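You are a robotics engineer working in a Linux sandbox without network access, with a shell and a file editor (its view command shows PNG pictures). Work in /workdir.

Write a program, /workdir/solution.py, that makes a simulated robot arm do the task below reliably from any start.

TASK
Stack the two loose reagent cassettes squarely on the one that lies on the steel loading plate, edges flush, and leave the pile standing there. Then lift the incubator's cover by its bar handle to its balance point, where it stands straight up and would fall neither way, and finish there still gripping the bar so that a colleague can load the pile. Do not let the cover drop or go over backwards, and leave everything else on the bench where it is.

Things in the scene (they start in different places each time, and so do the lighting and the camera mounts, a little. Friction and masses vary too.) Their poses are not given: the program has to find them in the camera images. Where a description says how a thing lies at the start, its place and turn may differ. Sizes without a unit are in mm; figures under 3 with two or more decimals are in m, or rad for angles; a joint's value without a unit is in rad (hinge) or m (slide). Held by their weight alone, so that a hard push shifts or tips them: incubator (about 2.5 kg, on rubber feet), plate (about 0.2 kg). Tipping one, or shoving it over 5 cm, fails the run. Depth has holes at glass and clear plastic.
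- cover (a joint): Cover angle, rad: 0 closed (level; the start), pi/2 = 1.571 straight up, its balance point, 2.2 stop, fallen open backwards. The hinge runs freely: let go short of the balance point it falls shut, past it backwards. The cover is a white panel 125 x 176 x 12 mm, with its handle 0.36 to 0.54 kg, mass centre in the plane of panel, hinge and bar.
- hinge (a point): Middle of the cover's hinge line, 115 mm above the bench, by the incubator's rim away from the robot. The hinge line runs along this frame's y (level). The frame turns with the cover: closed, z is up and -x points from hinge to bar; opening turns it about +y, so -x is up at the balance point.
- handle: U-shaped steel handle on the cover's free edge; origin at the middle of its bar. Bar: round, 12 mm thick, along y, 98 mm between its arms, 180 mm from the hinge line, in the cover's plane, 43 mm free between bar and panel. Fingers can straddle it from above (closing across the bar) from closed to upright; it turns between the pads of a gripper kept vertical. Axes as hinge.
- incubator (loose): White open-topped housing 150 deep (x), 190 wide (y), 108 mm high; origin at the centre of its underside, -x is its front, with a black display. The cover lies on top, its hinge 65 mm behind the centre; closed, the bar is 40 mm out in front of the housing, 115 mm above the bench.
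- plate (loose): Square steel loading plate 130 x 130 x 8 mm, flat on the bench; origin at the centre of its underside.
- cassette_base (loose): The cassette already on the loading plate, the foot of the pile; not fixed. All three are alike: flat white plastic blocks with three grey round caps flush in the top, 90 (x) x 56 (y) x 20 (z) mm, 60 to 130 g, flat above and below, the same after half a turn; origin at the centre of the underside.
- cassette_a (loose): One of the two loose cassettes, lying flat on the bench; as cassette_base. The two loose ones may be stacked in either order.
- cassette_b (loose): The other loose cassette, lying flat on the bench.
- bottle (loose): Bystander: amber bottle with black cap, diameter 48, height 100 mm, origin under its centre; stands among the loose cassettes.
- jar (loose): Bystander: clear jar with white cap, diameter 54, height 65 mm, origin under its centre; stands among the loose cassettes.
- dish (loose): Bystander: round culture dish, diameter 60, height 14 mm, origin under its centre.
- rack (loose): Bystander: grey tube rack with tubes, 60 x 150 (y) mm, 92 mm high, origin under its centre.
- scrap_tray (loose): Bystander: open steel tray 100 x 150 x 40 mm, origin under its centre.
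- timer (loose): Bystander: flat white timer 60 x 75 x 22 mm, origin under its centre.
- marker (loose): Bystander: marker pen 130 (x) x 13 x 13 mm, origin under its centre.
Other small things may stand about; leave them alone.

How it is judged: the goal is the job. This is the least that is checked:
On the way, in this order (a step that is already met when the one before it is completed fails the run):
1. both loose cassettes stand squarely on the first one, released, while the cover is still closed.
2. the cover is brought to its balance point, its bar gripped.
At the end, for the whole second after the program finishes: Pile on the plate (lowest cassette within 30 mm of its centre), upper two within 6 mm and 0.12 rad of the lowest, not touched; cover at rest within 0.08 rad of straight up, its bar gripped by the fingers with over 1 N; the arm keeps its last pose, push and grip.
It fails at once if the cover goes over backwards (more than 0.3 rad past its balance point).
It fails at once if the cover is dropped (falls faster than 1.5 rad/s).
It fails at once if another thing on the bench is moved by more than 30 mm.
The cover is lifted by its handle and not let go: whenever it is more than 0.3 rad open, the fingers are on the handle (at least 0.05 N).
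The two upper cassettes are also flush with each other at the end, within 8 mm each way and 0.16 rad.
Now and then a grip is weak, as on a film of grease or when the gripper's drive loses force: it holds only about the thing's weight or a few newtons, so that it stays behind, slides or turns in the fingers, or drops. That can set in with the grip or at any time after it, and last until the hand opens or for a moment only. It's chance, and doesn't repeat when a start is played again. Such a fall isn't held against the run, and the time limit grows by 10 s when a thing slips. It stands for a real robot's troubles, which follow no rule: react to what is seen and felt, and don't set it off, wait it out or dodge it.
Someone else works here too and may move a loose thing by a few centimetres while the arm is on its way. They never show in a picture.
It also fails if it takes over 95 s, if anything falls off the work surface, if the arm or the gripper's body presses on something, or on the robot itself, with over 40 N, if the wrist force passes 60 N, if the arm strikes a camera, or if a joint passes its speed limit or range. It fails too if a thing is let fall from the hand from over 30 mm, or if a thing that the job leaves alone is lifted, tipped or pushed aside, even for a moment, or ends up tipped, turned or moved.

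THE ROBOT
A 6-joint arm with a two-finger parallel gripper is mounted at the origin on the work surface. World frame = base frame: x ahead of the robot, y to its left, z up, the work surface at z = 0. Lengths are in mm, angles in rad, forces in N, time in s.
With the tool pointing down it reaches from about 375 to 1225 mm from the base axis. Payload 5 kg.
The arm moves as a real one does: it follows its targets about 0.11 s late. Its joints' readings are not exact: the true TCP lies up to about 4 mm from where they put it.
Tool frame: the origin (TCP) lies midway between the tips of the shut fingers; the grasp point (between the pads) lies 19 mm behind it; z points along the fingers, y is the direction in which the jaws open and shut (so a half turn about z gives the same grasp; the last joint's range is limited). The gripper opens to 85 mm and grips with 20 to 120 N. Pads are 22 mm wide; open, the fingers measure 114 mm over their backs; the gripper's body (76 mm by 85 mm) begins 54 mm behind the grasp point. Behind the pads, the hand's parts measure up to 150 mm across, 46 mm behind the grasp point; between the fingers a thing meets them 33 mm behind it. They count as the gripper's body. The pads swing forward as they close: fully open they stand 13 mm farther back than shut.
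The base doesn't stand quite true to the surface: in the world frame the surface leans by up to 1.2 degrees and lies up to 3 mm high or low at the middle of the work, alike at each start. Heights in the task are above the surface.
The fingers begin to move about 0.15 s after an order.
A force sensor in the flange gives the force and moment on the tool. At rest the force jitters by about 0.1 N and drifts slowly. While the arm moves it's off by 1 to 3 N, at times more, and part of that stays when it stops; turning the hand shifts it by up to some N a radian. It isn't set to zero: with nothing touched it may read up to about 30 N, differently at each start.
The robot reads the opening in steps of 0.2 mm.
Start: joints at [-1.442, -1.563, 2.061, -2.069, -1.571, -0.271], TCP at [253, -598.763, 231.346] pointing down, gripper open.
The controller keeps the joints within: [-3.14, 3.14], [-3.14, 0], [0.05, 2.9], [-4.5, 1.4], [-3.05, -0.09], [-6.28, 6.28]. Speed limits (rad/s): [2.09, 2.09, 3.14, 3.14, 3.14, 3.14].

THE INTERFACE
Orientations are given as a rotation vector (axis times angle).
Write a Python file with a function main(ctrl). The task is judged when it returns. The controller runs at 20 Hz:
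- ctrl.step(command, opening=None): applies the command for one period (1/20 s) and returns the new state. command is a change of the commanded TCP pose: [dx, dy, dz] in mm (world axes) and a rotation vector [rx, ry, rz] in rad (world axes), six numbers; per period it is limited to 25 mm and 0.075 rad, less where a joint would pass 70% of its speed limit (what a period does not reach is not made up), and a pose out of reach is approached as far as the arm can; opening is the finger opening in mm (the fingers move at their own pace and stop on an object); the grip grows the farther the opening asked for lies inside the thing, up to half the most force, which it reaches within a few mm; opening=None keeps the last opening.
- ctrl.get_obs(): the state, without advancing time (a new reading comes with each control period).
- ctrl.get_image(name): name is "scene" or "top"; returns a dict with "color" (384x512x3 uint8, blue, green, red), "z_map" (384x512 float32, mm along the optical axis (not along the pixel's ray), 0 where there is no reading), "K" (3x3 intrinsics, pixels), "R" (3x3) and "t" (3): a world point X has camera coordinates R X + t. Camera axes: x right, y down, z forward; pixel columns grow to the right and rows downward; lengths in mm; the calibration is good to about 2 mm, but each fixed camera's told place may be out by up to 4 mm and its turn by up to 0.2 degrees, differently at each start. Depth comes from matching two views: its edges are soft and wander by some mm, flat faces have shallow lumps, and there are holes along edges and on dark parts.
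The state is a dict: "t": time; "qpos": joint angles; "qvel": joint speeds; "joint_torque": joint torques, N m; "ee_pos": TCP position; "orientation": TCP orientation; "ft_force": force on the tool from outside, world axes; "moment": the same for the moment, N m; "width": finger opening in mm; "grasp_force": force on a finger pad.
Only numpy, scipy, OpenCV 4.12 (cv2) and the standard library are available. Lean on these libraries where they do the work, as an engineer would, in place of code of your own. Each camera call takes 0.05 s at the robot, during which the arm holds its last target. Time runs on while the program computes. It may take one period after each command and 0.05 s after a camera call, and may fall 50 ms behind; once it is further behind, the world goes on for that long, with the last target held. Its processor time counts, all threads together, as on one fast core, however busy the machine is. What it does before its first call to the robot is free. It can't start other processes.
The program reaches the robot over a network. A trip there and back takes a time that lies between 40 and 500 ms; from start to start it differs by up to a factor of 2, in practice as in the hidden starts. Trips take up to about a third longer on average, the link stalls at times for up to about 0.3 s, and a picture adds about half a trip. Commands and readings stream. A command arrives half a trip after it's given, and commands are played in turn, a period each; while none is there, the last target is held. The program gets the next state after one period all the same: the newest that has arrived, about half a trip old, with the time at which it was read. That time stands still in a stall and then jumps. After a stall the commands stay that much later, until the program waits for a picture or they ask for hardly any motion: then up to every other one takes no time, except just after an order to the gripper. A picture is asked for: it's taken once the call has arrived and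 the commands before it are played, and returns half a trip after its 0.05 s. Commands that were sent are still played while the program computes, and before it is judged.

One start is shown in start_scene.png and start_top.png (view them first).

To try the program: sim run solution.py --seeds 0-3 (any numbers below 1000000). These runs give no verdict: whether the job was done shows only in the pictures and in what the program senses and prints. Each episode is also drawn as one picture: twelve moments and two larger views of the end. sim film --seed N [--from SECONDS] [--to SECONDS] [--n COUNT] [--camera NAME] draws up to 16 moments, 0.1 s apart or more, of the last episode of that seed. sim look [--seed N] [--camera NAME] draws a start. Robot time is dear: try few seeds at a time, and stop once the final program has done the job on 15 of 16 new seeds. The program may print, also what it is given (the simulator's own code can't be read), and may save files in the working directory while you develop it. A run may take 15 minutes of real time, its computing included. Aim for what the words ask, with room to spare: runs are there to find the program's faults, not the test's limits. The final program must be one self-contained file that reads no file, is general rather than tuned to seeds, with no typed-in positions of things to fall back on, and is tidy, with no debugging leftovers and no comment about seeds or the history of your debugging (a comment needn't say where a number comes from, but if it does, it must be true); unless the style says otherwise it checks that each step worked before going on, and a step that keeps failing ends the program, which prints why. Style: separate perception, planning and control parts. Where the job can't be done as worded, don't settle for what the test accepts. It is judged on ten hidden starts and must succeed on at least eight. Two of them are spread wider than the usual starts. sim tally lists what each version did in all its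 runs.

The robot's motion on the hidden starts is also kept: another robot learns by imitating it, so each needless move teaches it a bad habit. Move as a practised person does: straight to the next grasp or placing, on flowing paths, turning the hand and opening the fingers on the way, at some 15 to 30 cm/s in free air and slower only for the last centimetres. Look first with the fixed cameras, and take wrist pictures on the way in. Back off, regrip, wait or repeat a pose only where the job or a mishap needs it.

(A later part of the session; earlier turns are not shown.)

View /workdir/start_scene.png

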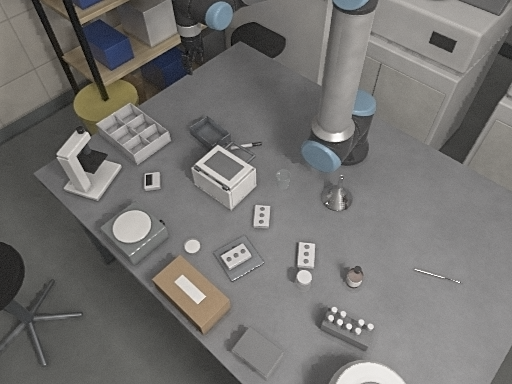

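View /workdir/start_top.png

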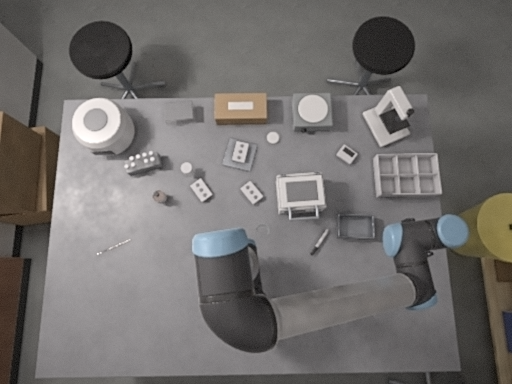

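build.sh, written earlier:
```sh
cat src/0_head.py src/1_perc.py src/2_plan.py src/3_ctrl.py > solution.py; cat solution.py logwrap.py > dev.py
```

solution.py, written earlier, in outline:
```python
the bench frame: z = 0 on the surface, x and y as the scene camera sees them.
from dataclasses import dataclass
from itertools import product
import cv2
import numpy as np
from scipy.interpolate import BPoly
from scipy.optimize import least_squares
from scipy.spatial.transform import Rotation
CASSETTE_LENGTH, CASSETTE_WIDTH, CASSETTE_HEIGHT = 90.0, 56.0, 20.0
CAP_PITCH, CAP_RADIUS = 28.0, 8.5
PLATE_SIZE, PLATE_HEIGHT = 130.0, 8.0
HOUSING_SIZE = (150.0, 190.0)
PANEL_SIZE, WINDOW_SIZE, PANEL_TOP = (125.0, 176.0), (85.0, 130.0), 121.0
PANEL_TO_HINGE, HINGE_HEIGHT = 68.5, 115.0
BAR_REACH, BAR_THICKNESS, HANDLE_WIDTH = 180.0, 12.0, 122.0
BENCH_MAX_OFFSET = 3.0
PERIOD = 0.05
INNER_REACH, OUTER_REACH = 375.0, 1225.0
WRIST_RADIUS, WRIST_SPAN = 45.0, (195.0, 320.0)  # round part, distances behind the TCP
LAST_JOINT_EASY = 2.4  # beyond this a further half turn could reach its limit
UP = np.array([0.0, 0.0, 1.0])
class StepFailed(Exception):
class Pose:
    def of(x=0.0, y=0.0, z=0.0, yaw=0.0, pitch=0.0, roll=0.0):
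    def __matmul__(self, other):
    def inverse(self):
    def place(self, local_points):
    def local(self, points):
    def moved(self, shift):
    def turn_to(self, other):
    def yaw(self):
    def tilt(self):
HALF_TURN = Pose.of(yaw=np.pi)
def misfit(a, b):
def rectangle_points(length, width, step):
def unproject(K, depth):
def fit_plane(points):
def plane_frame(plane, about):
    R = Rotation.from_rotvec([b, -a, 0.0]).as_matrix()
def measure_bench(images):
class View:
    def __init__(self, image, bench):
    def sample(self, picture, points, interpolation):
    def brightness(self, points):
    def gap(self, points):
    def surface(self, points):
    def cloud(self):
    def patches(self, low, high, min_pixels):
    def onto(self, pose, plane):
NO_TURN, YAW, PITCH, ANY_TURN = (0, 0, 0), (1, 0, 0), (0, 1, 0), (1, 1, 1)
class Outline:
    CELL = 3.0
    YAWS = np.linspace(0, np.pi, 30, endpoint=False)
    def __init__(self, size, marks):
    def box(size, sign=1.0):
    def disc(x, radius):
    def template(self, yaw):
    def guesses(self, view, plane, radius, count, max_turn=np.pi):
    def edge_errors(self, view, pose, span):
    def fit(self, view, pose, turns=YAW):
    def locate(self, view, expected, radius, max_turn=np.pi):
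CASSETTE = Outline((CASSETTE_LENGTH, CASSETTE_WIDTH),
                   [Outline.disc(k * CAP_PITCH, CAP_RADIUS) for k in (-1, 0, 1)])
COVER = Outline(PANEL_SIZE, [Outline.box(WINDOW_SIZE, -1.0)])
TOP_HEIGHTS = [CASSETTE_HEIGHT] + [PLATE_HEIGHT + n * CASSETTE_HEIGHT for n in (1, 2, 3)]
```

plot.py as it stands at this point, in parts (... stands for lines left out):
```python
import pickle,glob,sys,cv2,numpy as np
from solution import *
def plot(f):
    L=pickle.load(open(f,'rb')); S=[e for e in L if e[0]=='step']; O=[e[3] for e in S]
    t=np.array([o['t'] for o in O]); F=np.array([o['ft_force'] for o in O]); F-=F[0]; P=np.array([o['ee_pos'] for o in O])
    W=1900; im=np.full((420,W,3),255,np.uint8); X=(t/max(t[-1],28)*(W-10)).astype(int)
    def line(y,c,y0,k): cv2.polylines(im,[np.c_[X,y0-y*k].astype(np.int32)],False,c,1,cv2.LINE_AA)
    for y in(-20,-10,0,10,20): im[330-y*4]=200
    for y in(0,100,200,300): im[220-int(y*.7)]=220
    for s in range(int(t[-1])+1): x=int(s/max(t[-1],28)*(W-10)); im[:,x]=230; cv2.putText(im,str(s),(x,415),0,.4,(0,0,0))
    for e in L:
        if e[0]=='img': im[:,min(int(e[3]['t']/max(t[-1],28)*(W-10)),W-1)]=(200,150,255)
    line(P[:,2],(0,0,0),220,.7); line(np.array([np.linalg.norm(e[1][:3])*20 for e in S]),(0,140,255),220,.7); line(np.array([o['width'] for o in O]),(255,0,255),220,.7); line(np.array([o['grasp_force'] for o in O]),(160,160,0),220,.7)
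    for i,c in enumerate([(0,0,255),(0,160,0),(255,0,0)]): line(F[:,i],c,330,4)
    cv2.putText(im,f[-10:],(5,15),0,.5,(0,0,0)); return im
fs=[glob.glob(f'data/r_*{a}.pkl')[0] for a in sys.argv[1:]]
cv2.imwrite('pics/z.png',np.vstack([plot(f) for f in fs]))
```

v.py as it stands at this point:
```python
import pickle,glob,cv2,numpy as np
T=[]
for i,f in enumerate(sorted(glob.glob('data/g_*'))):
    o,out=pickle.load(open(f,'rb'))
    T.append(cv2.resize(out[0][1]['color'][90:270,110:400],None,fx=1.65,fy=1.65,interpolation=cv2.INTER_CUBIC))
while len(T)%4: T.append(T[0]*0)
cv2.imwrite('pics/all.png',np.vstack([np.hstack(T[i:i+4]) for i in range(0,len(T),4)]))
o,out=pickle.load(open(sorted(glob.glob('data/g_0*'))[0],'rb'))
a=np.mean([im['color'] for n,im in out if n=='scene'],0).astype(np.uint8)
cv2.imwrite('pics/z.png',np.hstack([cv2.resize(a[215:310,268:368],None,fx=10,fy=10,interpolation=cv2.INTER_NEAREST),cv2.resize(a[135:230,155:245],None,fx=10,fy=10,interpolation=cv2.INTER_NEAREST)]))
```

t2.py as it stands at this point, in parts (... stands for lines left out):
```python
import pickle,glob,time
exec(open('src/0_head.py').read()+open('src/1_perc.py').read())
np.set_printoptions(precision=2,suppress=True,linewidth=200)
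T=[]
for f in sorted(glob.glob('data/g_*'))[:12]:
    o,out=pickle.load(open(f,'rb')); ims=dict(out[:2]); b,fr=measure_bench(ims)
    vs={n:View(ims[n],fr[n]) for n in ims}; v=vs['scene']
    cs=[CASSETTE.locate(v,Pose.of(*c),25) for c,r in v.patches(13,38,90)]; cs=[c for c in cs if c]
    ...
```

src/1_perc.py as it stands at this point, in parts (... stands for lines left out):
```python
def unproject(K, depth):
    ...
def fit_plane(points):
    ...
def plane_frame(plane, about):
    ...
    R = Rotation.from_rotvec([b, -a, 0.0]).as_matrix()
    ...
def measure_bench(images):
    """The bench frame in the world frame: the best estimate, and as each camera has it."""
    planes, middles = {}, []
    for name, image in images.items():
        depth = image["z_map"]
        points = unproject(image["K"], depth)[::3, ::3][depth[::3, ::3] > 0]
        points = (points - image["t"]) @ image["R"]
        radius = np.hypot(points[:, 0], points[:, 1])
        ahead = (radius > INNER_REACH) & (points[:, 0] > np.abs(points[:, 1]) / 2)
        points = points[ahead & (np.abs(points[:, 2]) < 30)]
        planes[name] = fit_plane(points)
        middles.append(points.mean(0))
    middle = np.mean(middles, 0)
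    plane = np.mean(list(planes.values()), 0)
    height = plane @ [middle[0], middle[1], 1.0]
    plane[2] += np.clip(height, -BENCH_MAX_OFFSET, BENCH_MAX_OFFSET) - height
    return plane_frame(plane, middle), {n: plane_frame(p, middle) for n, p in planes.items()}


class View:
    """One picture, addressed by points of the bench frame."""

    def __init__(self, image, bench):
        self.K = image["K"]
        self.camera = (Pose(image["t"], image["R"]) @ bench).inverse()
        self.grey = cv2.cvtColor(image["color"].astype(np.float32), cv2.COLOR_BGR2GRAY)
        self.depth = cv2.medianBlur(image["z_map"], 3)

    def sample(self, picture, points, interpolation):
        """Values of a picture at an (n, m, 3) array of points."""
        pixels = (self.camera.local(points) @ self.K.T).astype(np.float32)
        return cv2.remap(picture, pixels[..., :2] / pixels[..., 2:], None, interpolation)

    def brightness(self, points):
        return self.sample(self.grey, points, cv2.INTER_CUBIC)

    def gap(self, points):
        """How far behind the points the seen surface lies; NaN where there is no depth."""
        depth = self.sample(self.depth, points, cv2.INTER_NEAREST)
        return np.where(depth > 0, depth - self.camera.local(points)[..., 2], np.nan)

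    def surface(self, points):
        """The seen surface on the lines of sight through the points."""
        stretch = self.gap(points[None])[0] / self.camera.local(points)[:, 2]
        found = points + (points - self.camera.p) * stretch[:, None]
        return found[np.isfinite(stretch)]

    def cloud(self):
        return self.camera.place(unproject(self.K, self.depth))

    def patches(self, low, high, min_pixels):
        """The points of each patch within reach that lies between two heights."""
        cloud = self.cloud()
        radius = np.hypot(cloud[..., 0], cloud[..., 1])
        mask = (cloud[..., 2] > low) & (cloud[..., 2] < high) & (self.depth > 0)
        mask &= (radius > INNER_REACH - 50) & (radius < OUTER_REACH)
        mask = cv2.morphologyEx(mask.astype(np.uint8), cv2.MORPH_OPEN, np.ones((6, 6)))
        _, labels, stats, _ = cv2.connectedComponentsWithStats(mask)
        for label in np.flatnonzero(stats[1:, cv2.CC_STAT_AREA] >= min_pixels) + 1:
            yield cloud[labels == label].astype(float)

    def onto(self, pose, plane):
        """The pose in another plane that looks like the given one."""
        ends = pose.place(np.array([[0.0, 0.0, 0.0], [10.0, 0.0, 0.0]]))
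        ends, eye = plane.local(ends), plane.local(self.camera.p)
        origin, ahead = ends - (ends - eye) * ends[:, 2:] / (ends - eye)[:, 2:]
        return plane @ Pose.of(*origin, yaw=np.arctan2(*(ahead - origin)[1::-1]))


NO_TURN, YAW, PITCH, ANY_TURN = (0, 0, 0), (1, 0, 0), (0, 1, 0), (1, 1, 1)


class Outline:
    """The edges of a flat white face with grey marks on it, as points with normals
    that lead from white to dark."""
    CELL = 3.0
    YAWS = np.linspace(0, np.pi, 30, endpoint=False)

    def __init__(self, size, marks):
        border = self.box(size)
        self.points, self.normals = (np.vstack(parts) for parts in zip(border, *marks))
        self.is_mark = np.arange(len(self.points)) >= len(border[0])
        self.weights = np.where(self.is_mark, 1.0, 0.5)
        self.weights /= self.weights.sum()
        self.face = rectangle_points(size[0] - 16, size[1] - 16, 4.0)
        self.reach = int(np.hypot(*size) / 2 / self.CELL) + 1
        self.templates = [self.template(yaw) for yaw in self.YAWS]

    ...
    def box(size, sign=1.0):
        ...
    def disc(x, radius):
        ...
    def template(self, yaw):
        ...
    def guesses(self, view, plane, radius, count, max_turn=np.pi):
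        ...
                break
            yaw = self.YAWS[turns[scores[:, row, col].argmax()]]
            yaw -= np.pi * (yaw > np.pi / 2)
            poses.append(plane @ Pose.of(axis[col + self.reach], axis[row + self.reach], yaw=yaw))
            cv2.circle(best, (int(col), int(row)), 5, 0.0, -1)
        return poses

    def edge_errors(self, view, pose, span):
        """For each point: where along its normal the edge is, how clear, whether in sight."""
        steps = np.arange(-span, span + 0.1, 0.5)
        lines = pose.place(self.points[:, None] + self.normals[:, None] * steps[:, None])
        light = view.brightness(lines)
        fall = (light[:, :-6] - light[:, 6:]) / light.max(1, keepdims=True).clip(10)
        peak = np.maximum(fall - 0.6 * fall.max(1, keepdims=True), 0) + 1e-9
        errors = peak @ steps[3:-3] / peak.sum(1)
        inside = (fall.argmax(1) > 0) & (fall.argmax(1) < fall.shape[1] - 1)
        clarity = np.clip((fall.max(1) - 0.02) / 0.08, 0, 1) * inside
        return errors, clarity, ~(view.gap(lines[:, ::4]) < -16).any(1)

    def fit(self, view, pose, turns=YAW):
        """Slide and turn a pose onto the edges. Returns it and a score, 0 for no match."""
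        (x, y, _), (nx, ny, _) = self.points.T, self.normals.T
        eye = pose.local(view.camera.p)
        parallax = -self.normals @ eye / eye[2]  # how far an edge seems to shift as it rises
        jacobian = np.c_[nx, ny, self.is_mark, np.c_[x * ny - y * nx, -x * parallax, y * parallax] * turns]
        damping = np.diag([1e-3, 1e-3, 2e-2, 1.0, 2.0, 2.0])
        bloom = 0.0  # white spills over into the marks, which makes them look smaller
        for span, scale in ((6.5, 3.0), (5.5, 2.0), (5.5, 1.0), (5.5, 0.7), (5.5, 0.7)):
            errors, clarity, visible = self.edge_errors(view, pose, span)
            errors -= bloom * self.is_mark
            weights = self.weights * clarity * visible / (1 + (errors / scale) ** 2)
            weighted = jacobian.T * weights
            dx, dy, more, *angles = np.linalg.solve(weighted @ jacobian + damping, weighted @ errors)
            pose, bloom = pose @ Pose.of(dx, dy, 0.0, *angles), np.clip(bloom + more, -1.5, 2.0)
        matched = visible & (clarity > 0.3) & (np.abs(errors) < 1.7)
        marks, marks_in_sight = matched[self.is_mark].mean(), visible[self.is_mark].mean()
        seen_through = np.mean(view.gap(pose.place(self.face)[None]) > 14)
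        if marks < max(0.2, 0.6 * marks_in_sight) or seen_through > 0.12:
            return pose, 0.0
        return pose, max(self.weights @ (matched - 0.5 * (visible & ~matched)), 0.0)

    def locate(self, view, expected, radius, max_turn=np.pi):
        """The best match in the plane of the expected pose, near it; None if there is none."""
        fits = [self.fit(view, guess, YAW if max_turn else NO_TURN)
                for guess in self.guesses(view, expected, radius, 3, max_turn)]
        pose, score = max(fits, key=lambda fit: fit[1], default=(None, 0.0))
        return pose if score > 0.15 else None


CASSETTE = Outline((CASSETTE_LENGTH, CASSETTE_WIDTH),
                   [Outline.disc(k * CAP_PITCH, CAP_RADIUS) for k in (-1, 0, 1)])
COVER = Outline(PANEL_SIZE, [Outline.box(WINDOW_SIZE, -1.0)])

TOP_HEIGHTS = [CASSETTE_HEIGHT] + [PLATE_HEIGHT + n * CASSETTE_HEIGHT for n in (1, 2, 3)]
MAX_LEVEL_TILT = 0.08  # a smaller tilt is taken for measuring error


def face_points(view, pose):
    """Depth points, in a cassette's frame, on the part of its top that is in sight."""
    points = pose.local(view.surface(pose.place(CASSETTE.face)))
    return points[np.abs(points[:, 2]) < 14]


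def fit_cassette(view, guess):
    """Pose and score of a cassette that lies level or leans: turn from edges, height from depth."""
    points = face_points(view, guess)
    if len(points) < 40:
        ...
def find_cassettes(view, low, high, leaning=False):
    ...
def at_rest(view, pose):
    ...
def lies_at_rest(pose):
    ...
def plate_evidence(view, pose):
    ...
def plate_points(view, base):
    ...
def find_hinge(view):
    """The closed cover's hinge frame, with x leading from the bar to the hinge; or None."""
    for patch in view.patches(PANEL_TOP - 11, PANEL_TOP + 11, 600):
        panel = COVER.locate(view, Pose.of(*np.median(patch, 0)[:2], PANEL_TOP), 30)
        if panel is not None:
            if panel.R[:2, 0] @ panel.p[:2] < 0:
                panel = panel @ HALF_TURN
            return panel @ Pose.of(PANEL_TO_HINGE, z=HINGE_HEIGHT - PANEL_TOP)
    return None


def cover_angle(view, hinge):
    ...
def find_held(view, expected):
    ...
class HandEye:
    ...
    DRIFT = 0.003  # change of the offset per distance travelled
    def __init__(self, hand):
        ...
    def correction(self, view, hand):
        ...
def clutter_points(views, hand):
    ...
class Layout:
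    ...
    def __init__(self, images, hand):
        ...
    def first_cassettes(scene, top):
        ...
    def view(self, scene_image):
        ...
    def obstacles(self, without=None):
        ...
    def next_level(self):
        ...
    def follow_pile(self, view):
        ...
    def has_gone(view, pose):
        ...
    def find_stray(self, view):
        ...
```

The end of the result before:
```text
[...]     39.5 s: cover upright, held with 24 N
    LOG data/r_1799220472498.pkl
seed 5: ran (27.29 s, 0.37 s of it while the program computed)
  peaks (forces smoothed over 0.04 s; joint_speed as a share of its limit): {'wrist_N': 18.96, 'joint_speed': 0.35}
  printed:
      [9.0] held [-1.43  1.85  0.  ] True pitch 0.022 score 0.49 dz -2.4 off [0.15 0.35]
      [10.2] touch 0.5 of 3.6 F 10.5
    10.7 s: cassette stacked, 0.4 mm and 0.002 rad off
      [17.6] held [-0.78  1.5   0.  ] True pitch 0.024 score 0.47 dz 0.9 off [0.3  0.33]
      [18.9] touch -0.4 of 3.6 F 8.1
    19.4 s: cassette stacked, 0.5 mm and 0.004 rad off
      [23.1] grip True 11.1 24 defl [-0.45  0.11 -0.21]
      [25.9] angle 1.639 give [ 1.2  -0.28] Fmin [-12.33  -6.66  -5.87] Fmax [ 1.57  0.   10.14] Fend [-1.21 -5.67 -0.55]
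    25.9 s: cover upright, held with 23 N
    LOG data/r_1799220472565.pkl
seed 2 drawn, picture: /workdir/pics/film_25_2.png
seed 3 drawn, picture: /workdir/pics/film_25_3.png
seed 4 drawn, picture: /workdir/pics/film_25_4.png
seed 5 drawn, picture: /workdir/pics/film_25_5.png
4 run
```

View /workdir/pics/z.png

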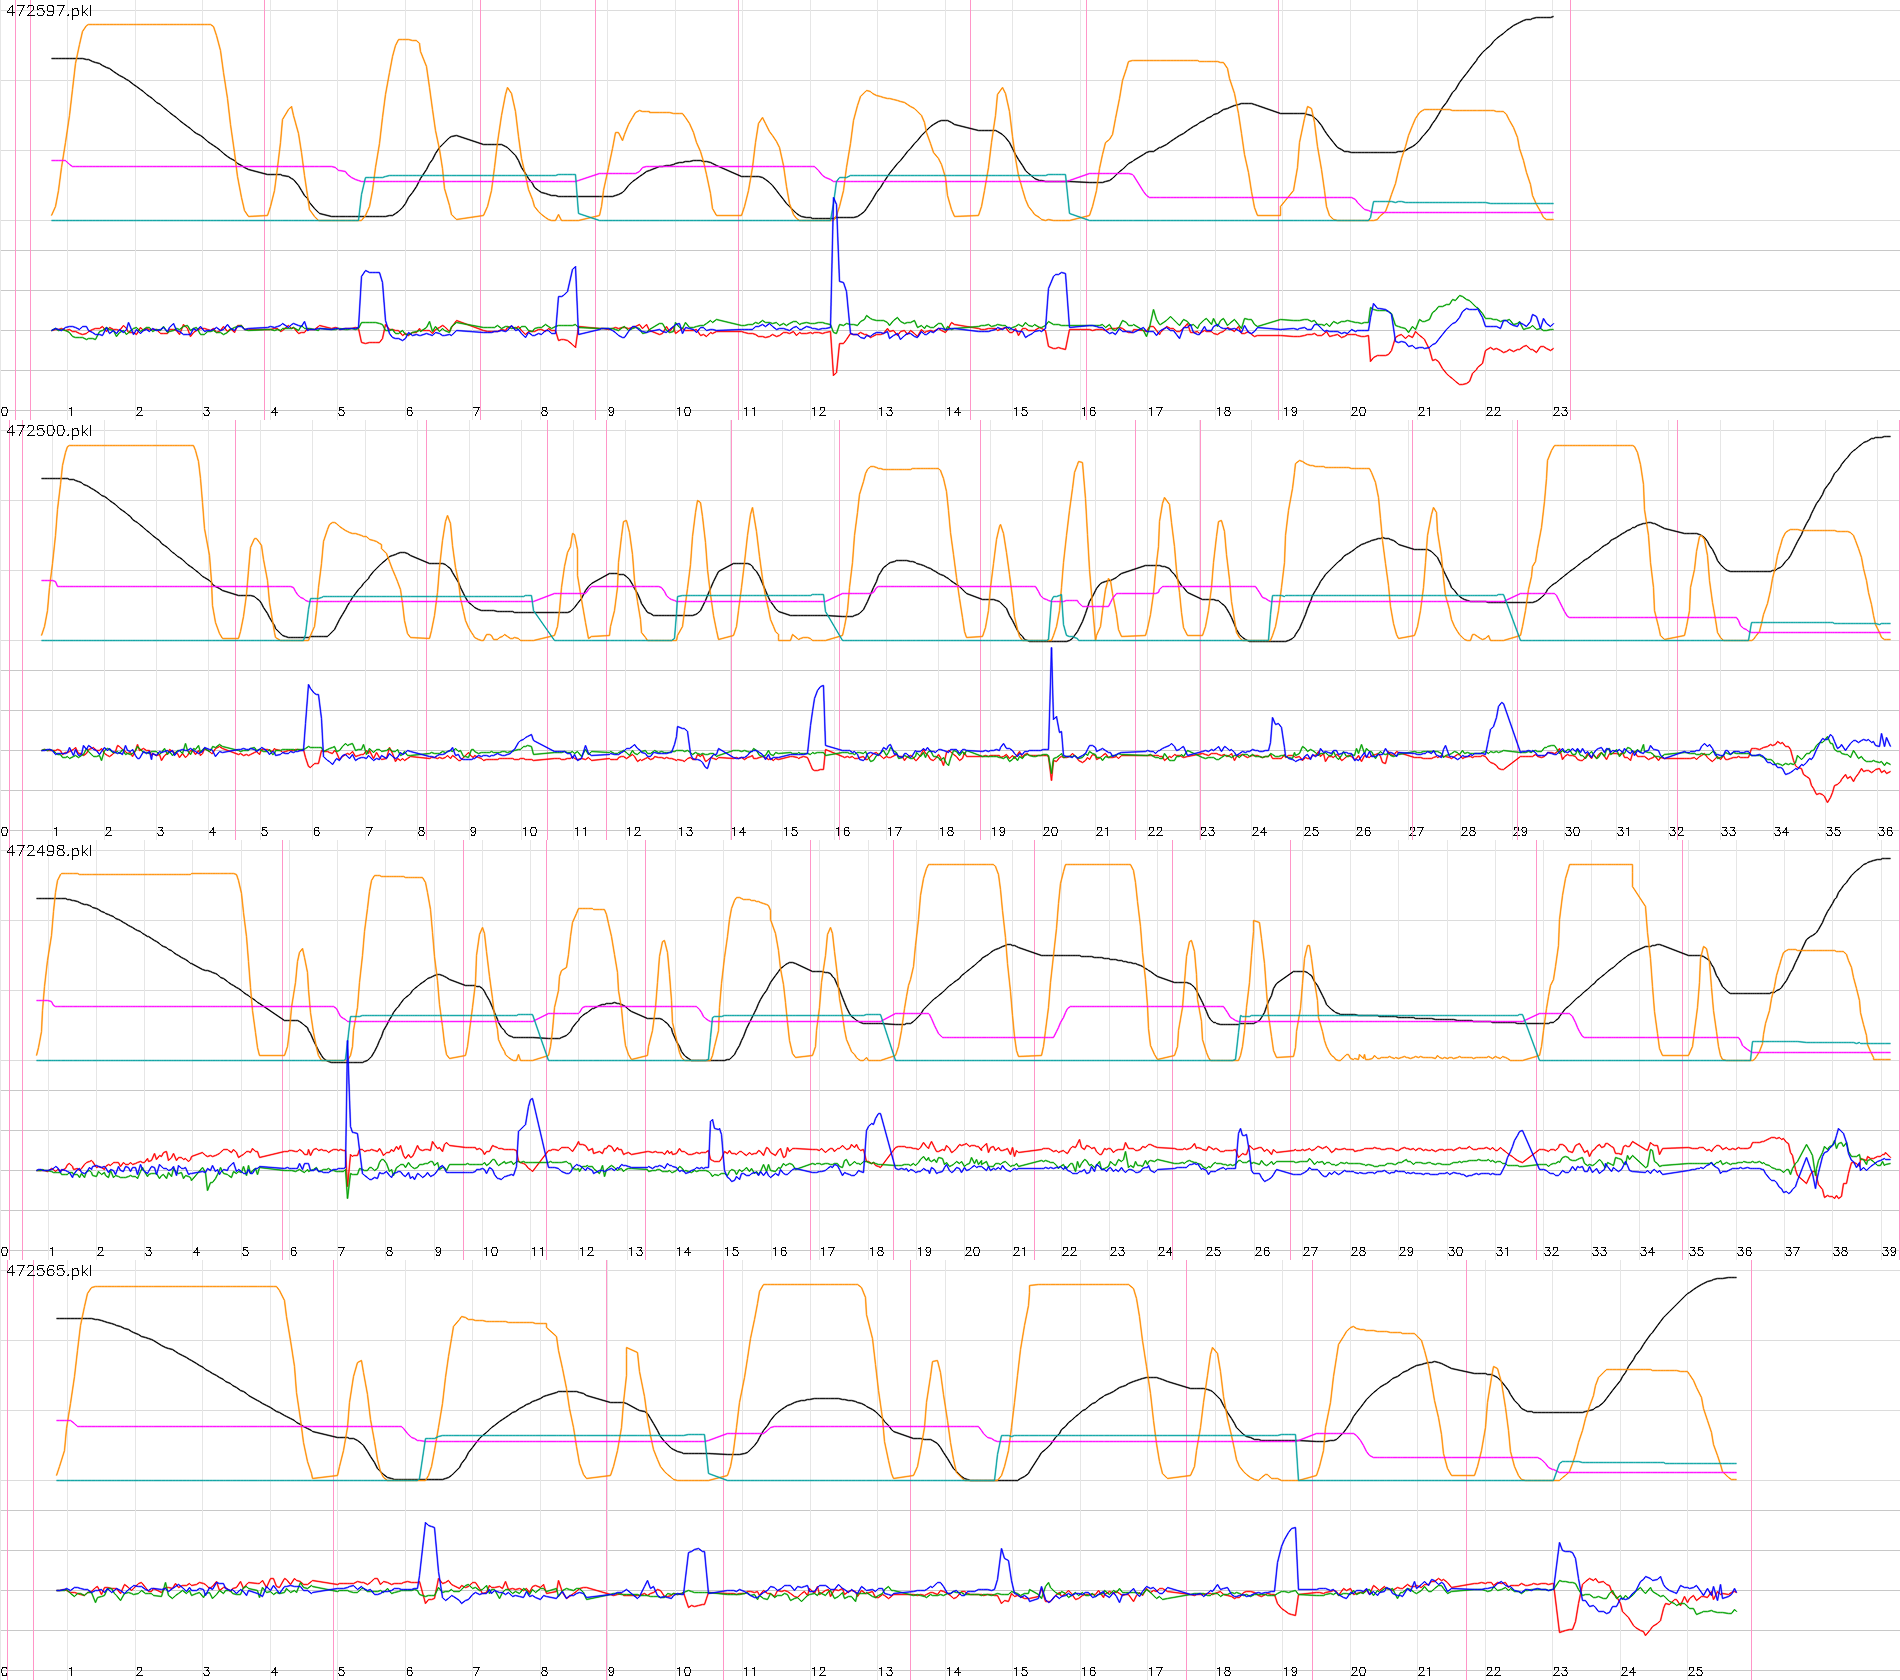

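```bash
cd /workdir; cat > t4.py <<'E'
import pickle,glob,sys
from solution import *
np.set_printoptions(precision=2,suppress=True,linewidth=200)
L=pickle.load(open(glob.glob('data/r_*472500.pkl')[0],'rb'))
for e in L:
    if e[0]=='step' and 20<e[3]['t']<21.1: o=e[3]; print(round(o['t'],2),o['ee_pos'],round(o['width'],1),round(o['grasp_force'],2),o['ft_force'])
for a in('472597','472500','472565'):
    L=pickle.load(open(glob.glob(f'data/r_*{a}.pkl')[0],'rb')); I=[e for e in L if e[0]=='img']
    lay=Layout({e[1]:e[2] for e in I[:2]},hand_in_world(I[0][3])); S=[e[3] for e in L if e[0]=='step' and e[3]['t']>I[-2][3]['t']]
    f0=I[-2][3]['ft_force']; S=[o for o in S if o['grasp_force']>5]; H=lay.bench@lay.hinge; p0=S[0]['ee_pos']; print(a)
    for o in S[::3]:
        d=(o['ee_pos']-p0)@H.R; th=np.arctan2(d[2],180-d[0]); F=(o['ft_force']-f0)@H.R; r=np.array([-np.cos(th),0,np.sin(th)]); t=np.array([np.sin(th),0,np.cos(th)])
        print('  ',np.array([th,np.hypot(d[2],180-d[0])-180,d[1],F@r,F@t,o['grasp_force']]),F)
E
python3 t4.py
cat > t5.py <<'E'
import pickle,glob,sys
from solution import *
T=[]
for a,ts in(('472500',(4.5,8.2,10.5,14,16.1,27.1,29.1)),('472498',(9.6,11.3,16.8,18.5,26.8,31.9)),('472597',(7.1,16.1))):
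    L=pickle.load(open(glob.glob(f'data/r_*{a}.pkl')[0],'rb')); I=[e for e in L if e[0]=='img']
    lay=Layout({e[1]:e[2] for e in I[:2]},hand_in_world(I[0][3]))
    for t in ts:
        e=min(I,key=lambda e:abs(e[3]['t']-t)); v=lay.view(e[2]); h=lay.bench.inverse()@hand_in_world(e[3])
        z=h.p[2]+17 if h.p[2]>70 or h.p[2]<58 else 20
        p=CASSETTE.locate(v,Pose.of(*h.p[:2],z,h.yaw),30,.5); er,cl,vis=CASSETTE.edge_errors(v,p,5.5)
        uv=v.camera.local(p.place(CASSETTE.points))@v.K.T; uv=uv[:,:2]/uv[:,2:]; c=uv.mean(0).astype(int)-22
        im=cv2.resize(e[2]['color'][c[1]:c[1]+48,c[0]:c[0]+44],None,fx=9,fy=9,interpolation=cv2.INTER_CUBIC)
        for q,a_,b_,c_ in zip((uv-c+.5)*9,er,cl,vis): cv2.circle(im,tuple(q.astype(int)),2,(255,0,0) if not c_ else (0,200,0) if abs(a_)<1.2 and b_>.3 else (0,0,255),-1)
        cv2.putText(im,f'{t} dyaw {(p.yaw-h.yaw+1.57)%np.pi-1.57:.3f}',(3,15),0,.5,(0,255,255)); T.append(im)
cv2.imwrite('pics/z.png',np.vstack([np.hstack(T[i:i+5]) for i in range(0,len(T),5)]))
E
python3 t5.py
```

View /workdir/pics/z.png

```text
20.01 [477.58 513.12  -2.22] 59.9 0.0 [ 4.58 -1.16  0.85]
20.06 [477.58 513.13  -2.22] 57.9 0.0 [ 4.45 -1.11  0.86]
20.1 [477.59 513.13  -2.21] 56.4 0.13 [ 4.36 -1.46  1.  ]
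20.16 [477.88 513.34  -1.86] 54.8 56.94 [-1.75 -5.76 26.41]
20.2 [477.98 513.43  -1.7 ] 54.6 62.36 [ 3.21 -2.02  8.34]
20.26 [477.98 513.43  -1.71] 54.6 62.48 [ 3.09 -1.95  9.21]
20.31 [477.98 513.42  -1.71] 54.6 64.22 [ 4.1  -1.44  5.1 ]
20.36 [477.97 513.41  -1.73] 54.6 65.32 [ 4.22 -0.9   5.49]
20.4 [477.82 513.3   -1.77] 55.5 21.98 [ 3.96 -1.8  -0.5 ]
20.44 [477.56 513.13  -1.65] 55.9 6.16 [ 4.   -1.69 -0.76]
20.5 [477.42 513.08  -0.45] 55.9 4.94 [ 4.25 -1.62 -0.78]
20.56 [477.35 513.01   2.32] 55.9 4.44 [ 5.07 -1.5  -1.1 ]
20.61 [477.37 512.83   6.34] 55.9 3.6 [ 4.62 -1.38 -0.56]
20.66 [477.57 512.34  12.07] 55.9 1.59 [ 3.75 -1.95 -1.39]
20.68 [477.84 511.86  15.59] 53.7 0.0 [ 3.27 -2.06 -1.02]
20.75 [479.38 509.27  26.79] 48.2 0.0 [ 2.89 -1.87 -0.5 ]
20.81 [482.02 504.89  37.95] 48.0 0.0 [ 3.3  -0.85 -0.09]
20.85 [484.72 500.4   46.05] 48.0 0.0 [ 3.99 -1.31  0.85]
20.9 [488.74 493.66  55.33] 48.0 0.0 [ 3.47 -0.37  1.8 ]
20.94 [492.57 487.16  62.41] 48.0 0.0 [ 4.9  -0.94  1.96]
21.0 [498.02 477.9   70.8 ] 48.0 0.0 [ 4.54 -1.11  1.49]
21.02 [500.17 474.22  73.72] 48.0 0.0 [ 3.59 -1.74  0.52]
472597
   [ 0.    0.    0.    6.05  6.68 25.86] [-6.05 -0.67  6.68]
   [ 0.   -0.01  0.    5.53  5.09 26.13] [-5.53 -0.61  5.1 ]
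   [ 0.    0.05 -0.   -0.19 -2.85 25.69] [ 0.18 -1.39 -2.85]
   [ 0.02  0.13  0.01 -0.47 -3.12 25.7 ] [ 0.42 -2.23 -3.13]
   [ 0.06  0.2   0.09 -2.19 -4.69 25.62] [ 1.88 -1.53 -4.82]
   [ 0.14  0.29  0.09  0.19 -4.81 25.5 ] [-0.85 -0.75 -4.74]
   [ 0.26  0.54  0.11  5.4  -4.84 25.4 ] [-6.47 -1.11 -3.26]
   [ 0.4   1.01  0.11  9.65 -3.7  25.37] [-10.33  -1.54   0.35]
   [ 0.52  1.56  0.11 11.97 -4.45 25.33] [-12.61  -1.77   2.03]
   [ 0.66  2.48  0.1  13.66 -3.68 25.19] [-13.05  -1.81   5.48]
   [ 0.78  3.47  0.08 10.08 -2.51 24.91] [-8.91 -1.71  5.33]
   [ 0.91  4.51  0.07  2.85 -2.1  24.38] [-3.41 -1.66  0.94]
   [ 1.05  5.72  0.07  2.19 -1.99 24.12] [-2.82 -1.6   0.9 ]
   [ 1.17  6.68  0.05  3.55 -2.35 24.19] [-3.56 -2.16  2.34]
   [ 1.3   7.76  0.04  1.61 -2.33 23.67] [-2.68 -2.52  0.92]
   [ 1.41  8.61  0.02  1.16 -1.09 23.39] [-1.26 -3.1   0.96]
   [ 1.49  9.22  0.02  3.54 -2.13 23.77] [-2.39 -4.15  3.37]
   [ 1.55  9.64  0.02  1.51 -1.56 23.41] [-1.59 -4.03  1.48]
472500
   [ 0.    0.    0.   -2.25 -0.87 25.02] [ 2.25  0.48 -0.87]
   [-0.    0.01  0.   -2.09 -0.71 25.36] [ 2.09  0.31 -0.71]
   [ 0.    0.02  0.02 -3.05 -2.56 25.28] [ 3.05 -0.27 -2.57]
   [ 0.01  0.07  0.04 -4.12 -3.12 25.26] [ 4.08 -1.06 -3.17]
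   [ 0.05  0.11  0.07 -4.72 -4.09 25.18] [ 4.5  -1.14 -4.33]
   [ 0.13  0.16  0.07 -3.49 -4.74 25.04] [ 2.85 -1.45 -5.15]
   [ 0.24  0.35  0.05  1.1  -4.7  24.89] [-2.2  -1.45 -4.29]
   [ 0.39  0.8   0.02  3.21 -3.98 24.7 ] [-4.47 -2.03 -2.47]
   [ 0.51  1.34 -0.01  5.96 -4.35 24.6 ] [-7.32 -2.55 -0.89]
   [ 0.65  2.09 -0.06  9.62 -2.9  24.59] [-9.43 -1.36  3.48]
   [ 0.78  2.94 -0.11 10.37 -3.86 24.41] [-10.11  -1.87   4.51]
   [ 0.9   3.96 -0.14  4.67 -4.24 24.03] [-6.23 -2.4   1.01]
   [ 1.02  5.04 -0.16  2.36 -3.05 23.66] [-3.83 -2.11  0.43]
   [ 1.16  6.09 -0.21  5.16 -4.05 23.64] [-5.78 -2.01  3.09]
   [ 1.28  7.11 -0.25  3.42 -1.33 23.28] [-2.25 -1.81  2.9 ]
   [ 1.39  7.99 -0.28  3.49 -1.65 23.27] [-2.24 -3.17  3.15]
   [ 1.47  8.57 -0.29  1.95 -1.78 22.86] [-1.95 -3.09  1.77]
   [ 1.55  9.03 -0.27  1.48 -1.65 22.91] [-1.69 -4.19  1.44]
472565
   [ 0.    0.    0.   12.12 12.05 24.13] [-12.12  -0.03  12.05]
   [ 0.   -0.03 -0.02 11.24  9.89 26.2 ] [-11.23  -0.29   9.89]
   [ 0.    0.07 -0.01  4.68  2.99 25.73] [-4.67 -0.69  3.  ]
   [ 0.01  0.24  0.01 -1.49 -4.01 25.52] [ 1.44 -0.87 -4.03]
   [ 0.05  0.29  0.07 -0.97 -5.26 25.44] [ 0.7  -1.43 -5.3 ]
   [ 0.14  0.4   0.07 -0.59 -5.54 25.21] [-0.2  -0.83 -5.57]
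   [ 0.26  0.65  0.04  3.96 -3.11 25.19] [-4.62 -2.12 -1.99]
   [ 0.37  1.04  0.02  6.68 -4.76 25.08] [-7.96 -3.56 -1.99]
   [ 0.52  1.73 -0.04 11.09 -3.73 25.03] [-11.48  -1.44   2.25]
   [ 0.65  2.55 -0.1  10.87 -4.24 24.93] [-11.22  -1.39   3.19]
   [ 0.78  3.58 -0.18  8.67 -3.48 24.64] [-8.61 -3.21  3.61]
   [ 0.89  4.54 -0.22  2.81 -3.48 24.26] [-4.47 -3.62  0.01]
   [ 1.03  5.68 -0.29  3.39 -3.33 23.98] [-4.6  -4.31  1.18]
   [ 1.15  6.66 -0.36  1.57 -2.4  23.72] [-2.84 -5.12  0.44]
   [ 1.29  7.81 -0.43  0.05 -2.09 23.43] [-2.02 -6.16 -0.54]
   [ 1.4   8.72 -0.52 -1.33 -1.11 23.23] [-0.87 -5.46 -1.5 ]
   [ 1.49  9.32 -0.6   1.57 -1.39 23.34] [-1.52 -5.92  1.45]
   [ 1.55  9.83 -0.66 -1.17 -1.   22.89] [-0.98 -6.11 -1.19]
```

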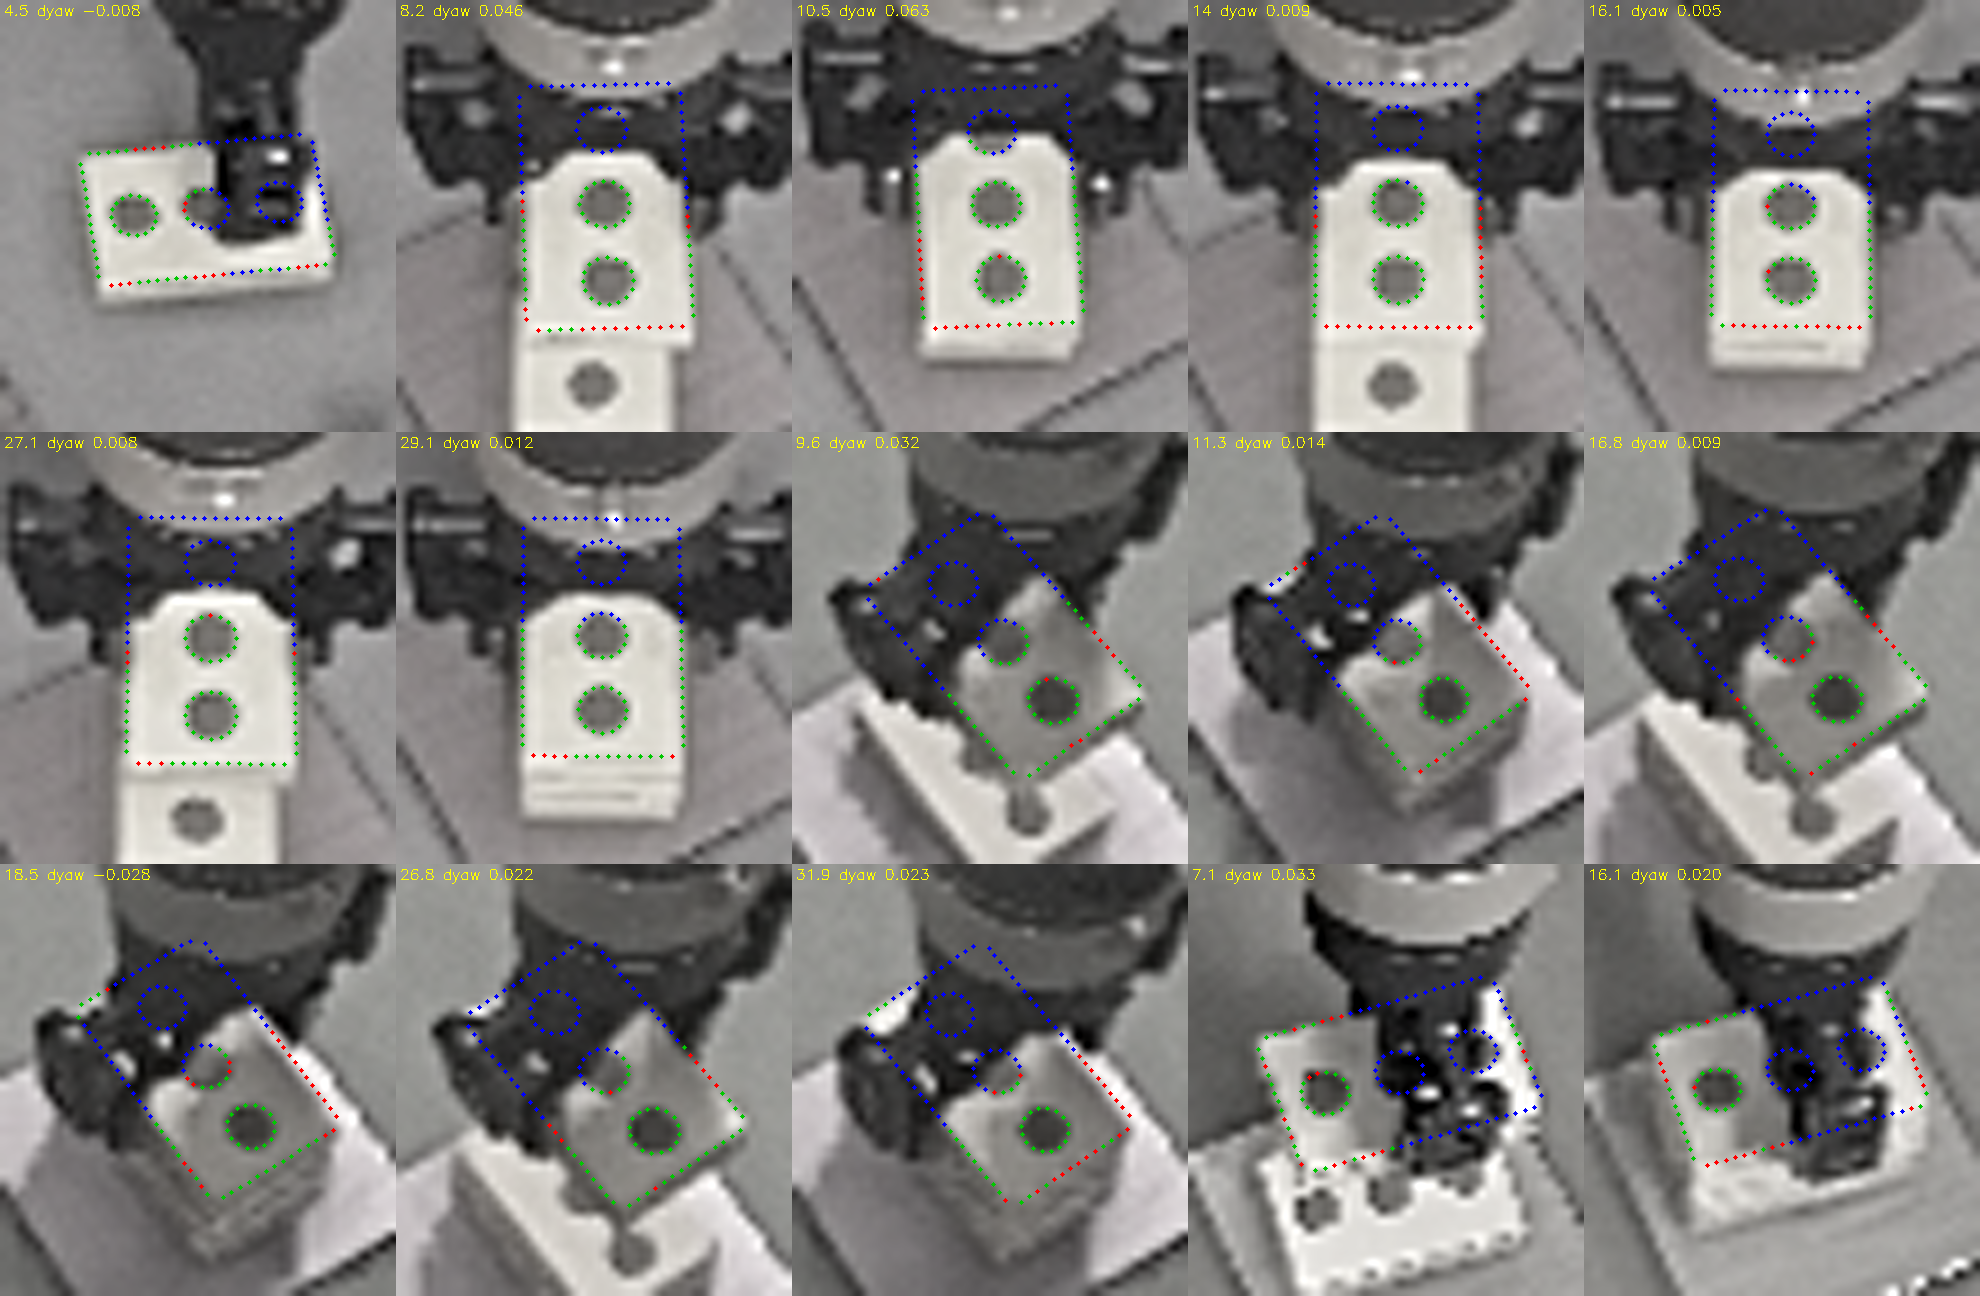

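```bash
cd /workdir; python3 - <<'E'
s=open('src/1_perc.py').read()
a=s.index("    def edge_errors(self"); b=s.index("CASSETTE = Outline(")
s=s[:a]+'''    def edge_errors(self, view, pose, span):
        """For each point: where along its normal the edge is, how clear, whether in sight."""
        steps = np.arange(-span, span + 0.1, 0.5)
        lines = pose.place(self.points[:, None] + self.normals[:, None] * steps[:, None])
        light = view.brightness(lines)
        fall = (light[:, :-6] - light[:, 6:]) / light.max(1, keepdims=True).clip(10)
        # In shadow or against glare, the border may lead from dark to light instead.
        fall[~self.is_mark & (-fall.min(1) > 2 * fall.max(1))] *= -1
        peak = np.maximum(fall - 0.6 * fall.max(1, keepdims=True), 0) + 1e-9
        errors = peak @ steps[3:-3] / peak.sum(1)
        inside = (fall.argmax(1) > 0) & (fall.argmax(1) < fall.shape[1] - 1)
        clarity = np.clip((fall.max(1) - 0.02) / 0.08, 0, 1) * inside
        return errors, clarity, ~(view.gap(lines[:, ::4]) < -16).any(1)

    def score(self, view, pose):
        """How well the picture bears a pose out: up to 1, and 0 for no match."""
        errors, clarity, visible = self.edge_errors(view, pose, 5.5)
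        found = visible & (clarity > 0.3) & self.is_mark
        if not found.any():
            return 0.0
        errors -= np.median(errors[found]).clip(*self.BLOOM) * self.is_mark
        marks = np.sum(found & (np.abs(errors) < 1.7))
        seen_through = np.mean(view.gap(pose.place(self.face)[None]) > 14)
        if marks < max(0.2 * self.is_mark.sum(), 0.6 * np.sum(visible & self.is_mark)) or seen_through > 0.12:
            return 0.0
        return max(self.weights @ (visible * (1.3 * clarity / (1 + (errors / 1.5) ** 2) - 0.3)), 0.0)

    def fit(self, view, pose, turns=YAW):
        """Slide and turn a pose onto the edges. Returns it and its score."""
        (x, y, _), (nx, ny, _) = self.points.T, self.normals.T
        eye = pose.local(view.camera.p)
        parallax = -self.normals @ eye / eye[2]  # how far an edge seems to shift as it rises
        side = -parallax * self.thickness
        trust = np.where(~self.is_mark & (side > 0.8) & (side < 5.0), 0.3, 1.0)  # a thin side blurs into the top
        jacobian = np.c_[nx, ny, self.is_mark, np.c_[x * ny - y * nx, -x * parallax, y * parallax] * turns]
        damping = np.diag([1e-3, 1e-3, 2e-2, 1.0, 2.0, 2.0])
        bloom = 0.0
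        for span, scale in ((6.5, 4.0), (6.5, 2.5), (5.5, 1.5), (5.5, 1.2), (5.5, 1.2)):
            errors, clarity, visible = self.edge_errors(view, pose, span)
            errors -= bloom * self.is_mark
            weighted = jacobian.T * (self.weights * trust * clarity * visible / (1 + (errors / scale) ** 2))
            dx, dy, more, *angles = np.linalg.solve(weighted @ jacobian + damping, weighted @ errors)
            pose, bloom = pose @ Pose.of(dx, dy, 0.0, *angles), np.clip(bloom + more, *self.BLOOM)
        return pose, self.score(view, pose)

    def locate(self, view, expected, radius, max_turn=np.pi):
        """The best match in the plane of the expected pose, near it, and its score."""
        fits = [self.fit(view, guess) for guess in [expected, *self.guesses(view, expected, radius, 3, max_turn)]]
        pose, _ = max(fits, key=lambda fit: fit[1])
        fits += [self.fit(view, pose @ Pose.of(yaw=turn)) for turn in (-0.06, 0.06)]
        pose, score = max(fits, key=lambda fit: fit[1])
        return (pose, score) if score > 0.12 else (None, 0.0)


'''+s[b:]
s=s.replace("""    CELL = 3.0
    YAWS""","""    CELL = 3.0
    BLOOM = (-1.5, 2.0)  # by how much the marks may look smaller as the white spills over
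    YAWS""")
s=s.replace("""    def __init__(self, size, marks):
""","""    def __init__(self, size, thickness, marks):
        self.thickness = thickness
""")
s=s.replace("CASSETTE = Outline((CASSETTE_LENGTH, CASSETTE_WIDTH),","CASSETTE = Outline((CASSETTE_LENGTH, CASSETTE_WIDTH), CASSETTE_HEIGHT,").replace("Outline(PANEL_SIZE, [","Outline(PANEL_SIZE, BAR_THICKNESS, [")
s=s.replace("        panel = COVER.locate","        panel, _ = COVER.locate")
s=s.replace("NO_TURN, YAW, PITCH, ANY_TURN = (0, 0, 0), (1, 0, 0), (0, 1, 0), (1, 1, 1)","YAW, PITCH, ANY_TURN = (1, 0, 0), (0, 1, 0), (1, 1, 1)")
open('src/1_perc.py','w').write(s)
E
sh build.sh
cat > t6.py <<'E'
import pickle,glob,sys,time
from solution import *
np.set_printoptions(precision=2,suppress=True,linewidth=200)
def dy(a,b): return (a.yaw-b.yaw+np.pi/2)%np.pi-np.pi/2
R={k:[] for k in('pick','pile','held','placed')}
for f in sorted(glob.glob('data/r_*'))[1:]:
    L=pickle.load(open(f,'rb')); I=[e for e in L if e[0]=='img']
    lay=Layout({e[1]:e[2] for e in I[:2]},hand_in_world(I[0][3])); off=lay.scene_error.copy(); he=HandEye(lay.bench.inverse()@hand_in_world(I[0][3])); base=lay.pile[0]
    for e in I[2:]:
        v=lay.view(e[2]); o=e[3]; h=(lay.bench.inverse()@hand_in_world(o)).moved(off); c=he.correction(v,h); off+=c; h=h.moved(c)
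        near=np.linalg.norm((h.p-base.p)[:2])<40
        def rec(k,ex,extra=()):
            t0=time.process_time(); p,s=CASSETTE.locate(v,ex,60 if k[1]=='i' else 25,.9 if k[1]=='i' else .2); t=time.process_time()-t0
            if p is None: print(f[-10:],o['t'],k,'none'); return
            sight=ex.local(v.camera.p)[:2]; sight/=np.linalg.norm(sight)
            R[k].append([int(f[-10:-4]),o['t'],*ex.local(p.p)[:2],dy(p,ex)*100,s,CASSETTE.score(v,ex),sight[1],np.median(face_points(v,p)[:,2]),np.linalg.norm(p.turn_to(CASSETTE.fit(v,p,PITCH)[0])),t])
        if o['width']>69 and not near and h.p[2]<80: rec('pick',min(lay.loose,key=lambda a:np.linalg.norm(a.p-h.p)))
        elif near and o['grasp_force']>5 and h.p[2]>90:
            rec('pile',base.moved(UP*(0 if h.p[2]<116 else 20))); rec('held',h.moved(UP*16.6))
        elif near and h.p[2]<60: rec('placed',base.moved(UP*(20 if h.p[2]<41 else 40)))
for k in R:
    print(k,'  log t dx dy dyaw*100 score score0 sighty dz pitch cpu'); a=np.array(R[k]); print(a[-40:])
    if k=='held': print('bias',np.sum(a[:,3]*a[:,7])/np.sum(a[:,7]**2))
E
python3 t6.py
```

```text
pick   log t dx dy dyaw*100 score score0 sighty dz pitch cpu
[[370009.        4.45     -0.05      0.09      0.48      0.73      0.72      0.34     -1.8       0.01      0.06]
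 [370009.       11.58     -0.05      0.01      0.54      0.79      0.78      0.19     -1.13      0.        0.07]
 [370182.        4.41      0.07     -0.        0.73      0.69      0.69     -0.43     -2.41      0.        0.06]
 [370182.       13.29     -0.02      0.06     -0.29      0.65      0.65      0.54     -0.06      0.        0.06]
 [472498.        5.87     -0.1      -0.19     -0.26      0.68      0.68     -0.54     -0.94      0.        0.04]
 [472498.       13.38     -0.03      0.08     -0.1       0.82      0.82     -0.17      1.3       0.01      0.05]
 [472500.        4.53     -0.03      0.5      -1.14      0.4       0.41      0.95     -1.1       0.02      0.05]
 [472500.       18.81    -24.59     -3.48     -3.        0.42      0.        0.96     -0.59      0.01      0.05]
 [472500.       23.02    -24.36     -4.16     -3.34      0.41      0.        0.96     -1.12      0.04      0.05]
 [472565.        4.94     -0.28     -0.03      0.05      0.53      0.52     -0.76      0.5       0.01      0.06]
 [472565.       13.48      0.09      0.03     -0.06      0.65      0.65      0.51     -0.53      0.02      0.04]
 [472597.        3.92      0.04      0.12      0.41      0.48      0.47      1.        0.5       0.01      0.03]
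 [472597.       10.94      4.85    -18.24     -0.87      0.56      0.       -0.36     -0.51      0.01      0.03]]
pile   log t dx dy dyaw*100 score score0 sighty dz pitch cpu
[[370009.        7.77      0.04      0.36      1.1       0.34      0.34      1.        0.35      0.        0.07]
 [370009.       14.94      0.02      1.14      1.53      0.45      0.35      1.        0.7       0.        0.07]
 [370182.        7.89     -0.36      0.48     -1.31      0.27      0.26      0.7      -1.4       0.03      0.05]
 [370182.       16.88      1.07      1.12      0.03      0.34      0.25      0.7       1.25      0.03      0.06]
 [472498.        9.6      -0.21      0.43     -0.81      0.31      0.32     -0.68     -0.19      0.01      0.03]
 [472498.       16.8      -0.47     -0.26      0.05      0.34      0.32     -0.68      0.48      0.01      0.05]
 [472498.       26.76     -0.14     -1.4       0.32      0.37      0.26     -0.68     -0.22      0.01      0.06]
 [472500.        8.18      0.07     -0.37      1.18      0.3       0.27     -0.03     -0.58      0.13      0.06]
 [472500.       14.03      0.02     -1.35      2.31      0.22      0.2      -0.03     -1.24      0.03      0.06]
 [472500.       27.08     -1.38     -0.14      0.35      0.23      0.2      -0.03     -1.66      0.1       0.05]
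 [472565.        8.99      0.02      0.75      0.07      0.42      0.39      0.97     -0.59      0.        0.05]
 [472565.       17.58      0.52     -0.27      0.83      0.46      0.43      0.97     -0.73      0.        0.03]
 [472597.        7.12      0.69      0.36     -0.18      0.37      0.35      0.93     -1.01      0.01      0.03]
 [472597.       14.38      0.66      0.52     -0.63      0.44      0.39      0.93     -1.4       0.        0.03]]
held   log t dx dy dyaw*100 score score0 sighty dz pitch cpu
[[370009.        7.77     -2.39      0.51      1.04      0.4       0.23      1.       -0.06      0.        0.04]
 [370009.       14.94     -0.04     -0.19      0.44      0.43      0.43      1.        1.47      0.        0.04]
 [370182.        7.89      2.91     -0.42      0.26      0.31      0.15     -0.69     -0.        0.03      0.04]
 [370182.       16.88      0.06      1.44      0.24      0.29      0.25      0.7       0.4       0.09      0.04]
 [472498.        9.6       2.53      0.7       2.97      0.39      0.       -0.68     -3.81      0.        0.02]
 [472498.       16.8       1.42      0.74      1.07      0.38      0.24     -0.68     -3.4       0.03      0.04]
 [472498.       26.76      0.73     -0.67      2.63      0.36      0.34     -0.68     -5.35      0.01      0.04]
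 [472500.        8.18      1.82      1.28      4.67      0.45      0.       -0.03     -1.42      0.08      0.03]
 [472500.       14.03      0.98     -0.47      0.68      0.4       0.34     -0.03     -2.97      0.1       0.03]
 [472500.       27.08      0.56      1.29      0.99      0.51      0.3      -0.03      0.16      0.05      0.04]
 [472565.        8.99     -1.08      1.57      1.16      0.43      0.22      0.97     -2.16      0.01      0.04]
 [472565.       17.58     -0.82      1.05      1.8       0.4       0.25      0.97      1.15      0.        0.02]
 [472597.        7.12      0.08      1.04      1.97      0.29      0.23      0.93      0.46      0.04      0.02]
 [472597.       14.38     -1.62      1.15      1.8       0.36      0.2       0.93      0.88      0.01      0.02]]
bias 0.7035313049131293
placed   log t dx dy dyaw*100 score score0 sighty dz pitch cpu
[[370009.        9.4      -0.13      0.79     -0.26      0.41      0.37      1.        0.76      0.        0.04]
 [370009.       16.62      0.34      0.33     -0.18      0.41      0.39      1.       -0.86      0.        0.04]
 [370182.        9.8       1.01      1.36     -2.79      0.35      0.27      0.7      -1.37      0.02      0.04]
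 [370182.       19.82     -0.42     -0.1      -1.21      0.34      0.31      0.7      -1.08      0.01      0.04]
 [472498.       11.32     -0.46     -0.55      0.37      0.38      0.37     -0.68     -1.69      0.02      0.02]
 [472498.       18.52      0.18      0.42     -5.23      0.38      0.34     -0.68     -1.08      0.05      0.04]
 [472498.       31.85      1.54     -0.95      0.02      0.32      0.19     -0.68     -2.6       0.01      0.04]
 [472500.       10.49      1.83     -1.01      6.51      0.48      0.27     -0.03     -2.16      0.03      0.03]
 [472500.       16.1      -0.89     -0.14      0.57      0.4       0.36     -0.03     -3.33      0.04      0.03]
 [472500.       29.11     -0.03     -0.74      0.82      0.46      0.41     -0.03     -2.39      0.04      0.04]
 [472565.       10.72      0.25     -0.35      0.09      0.37      0.36      0.97     -0.3       0.01      0.03]
 [472565.       19.45      0.35     -0.12      0.69      0.38      0.35      0.97     -1.67      0.        0.02]
 [472597.        8.82      0.59      0.03     -0.26      0.31      0.29      0.93     -0.5       0.        0.02]
 [472597.       16.09      0.16     -0.16      0.51      0.31      0.31      0.93      0.26      0.        0.02]]
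```

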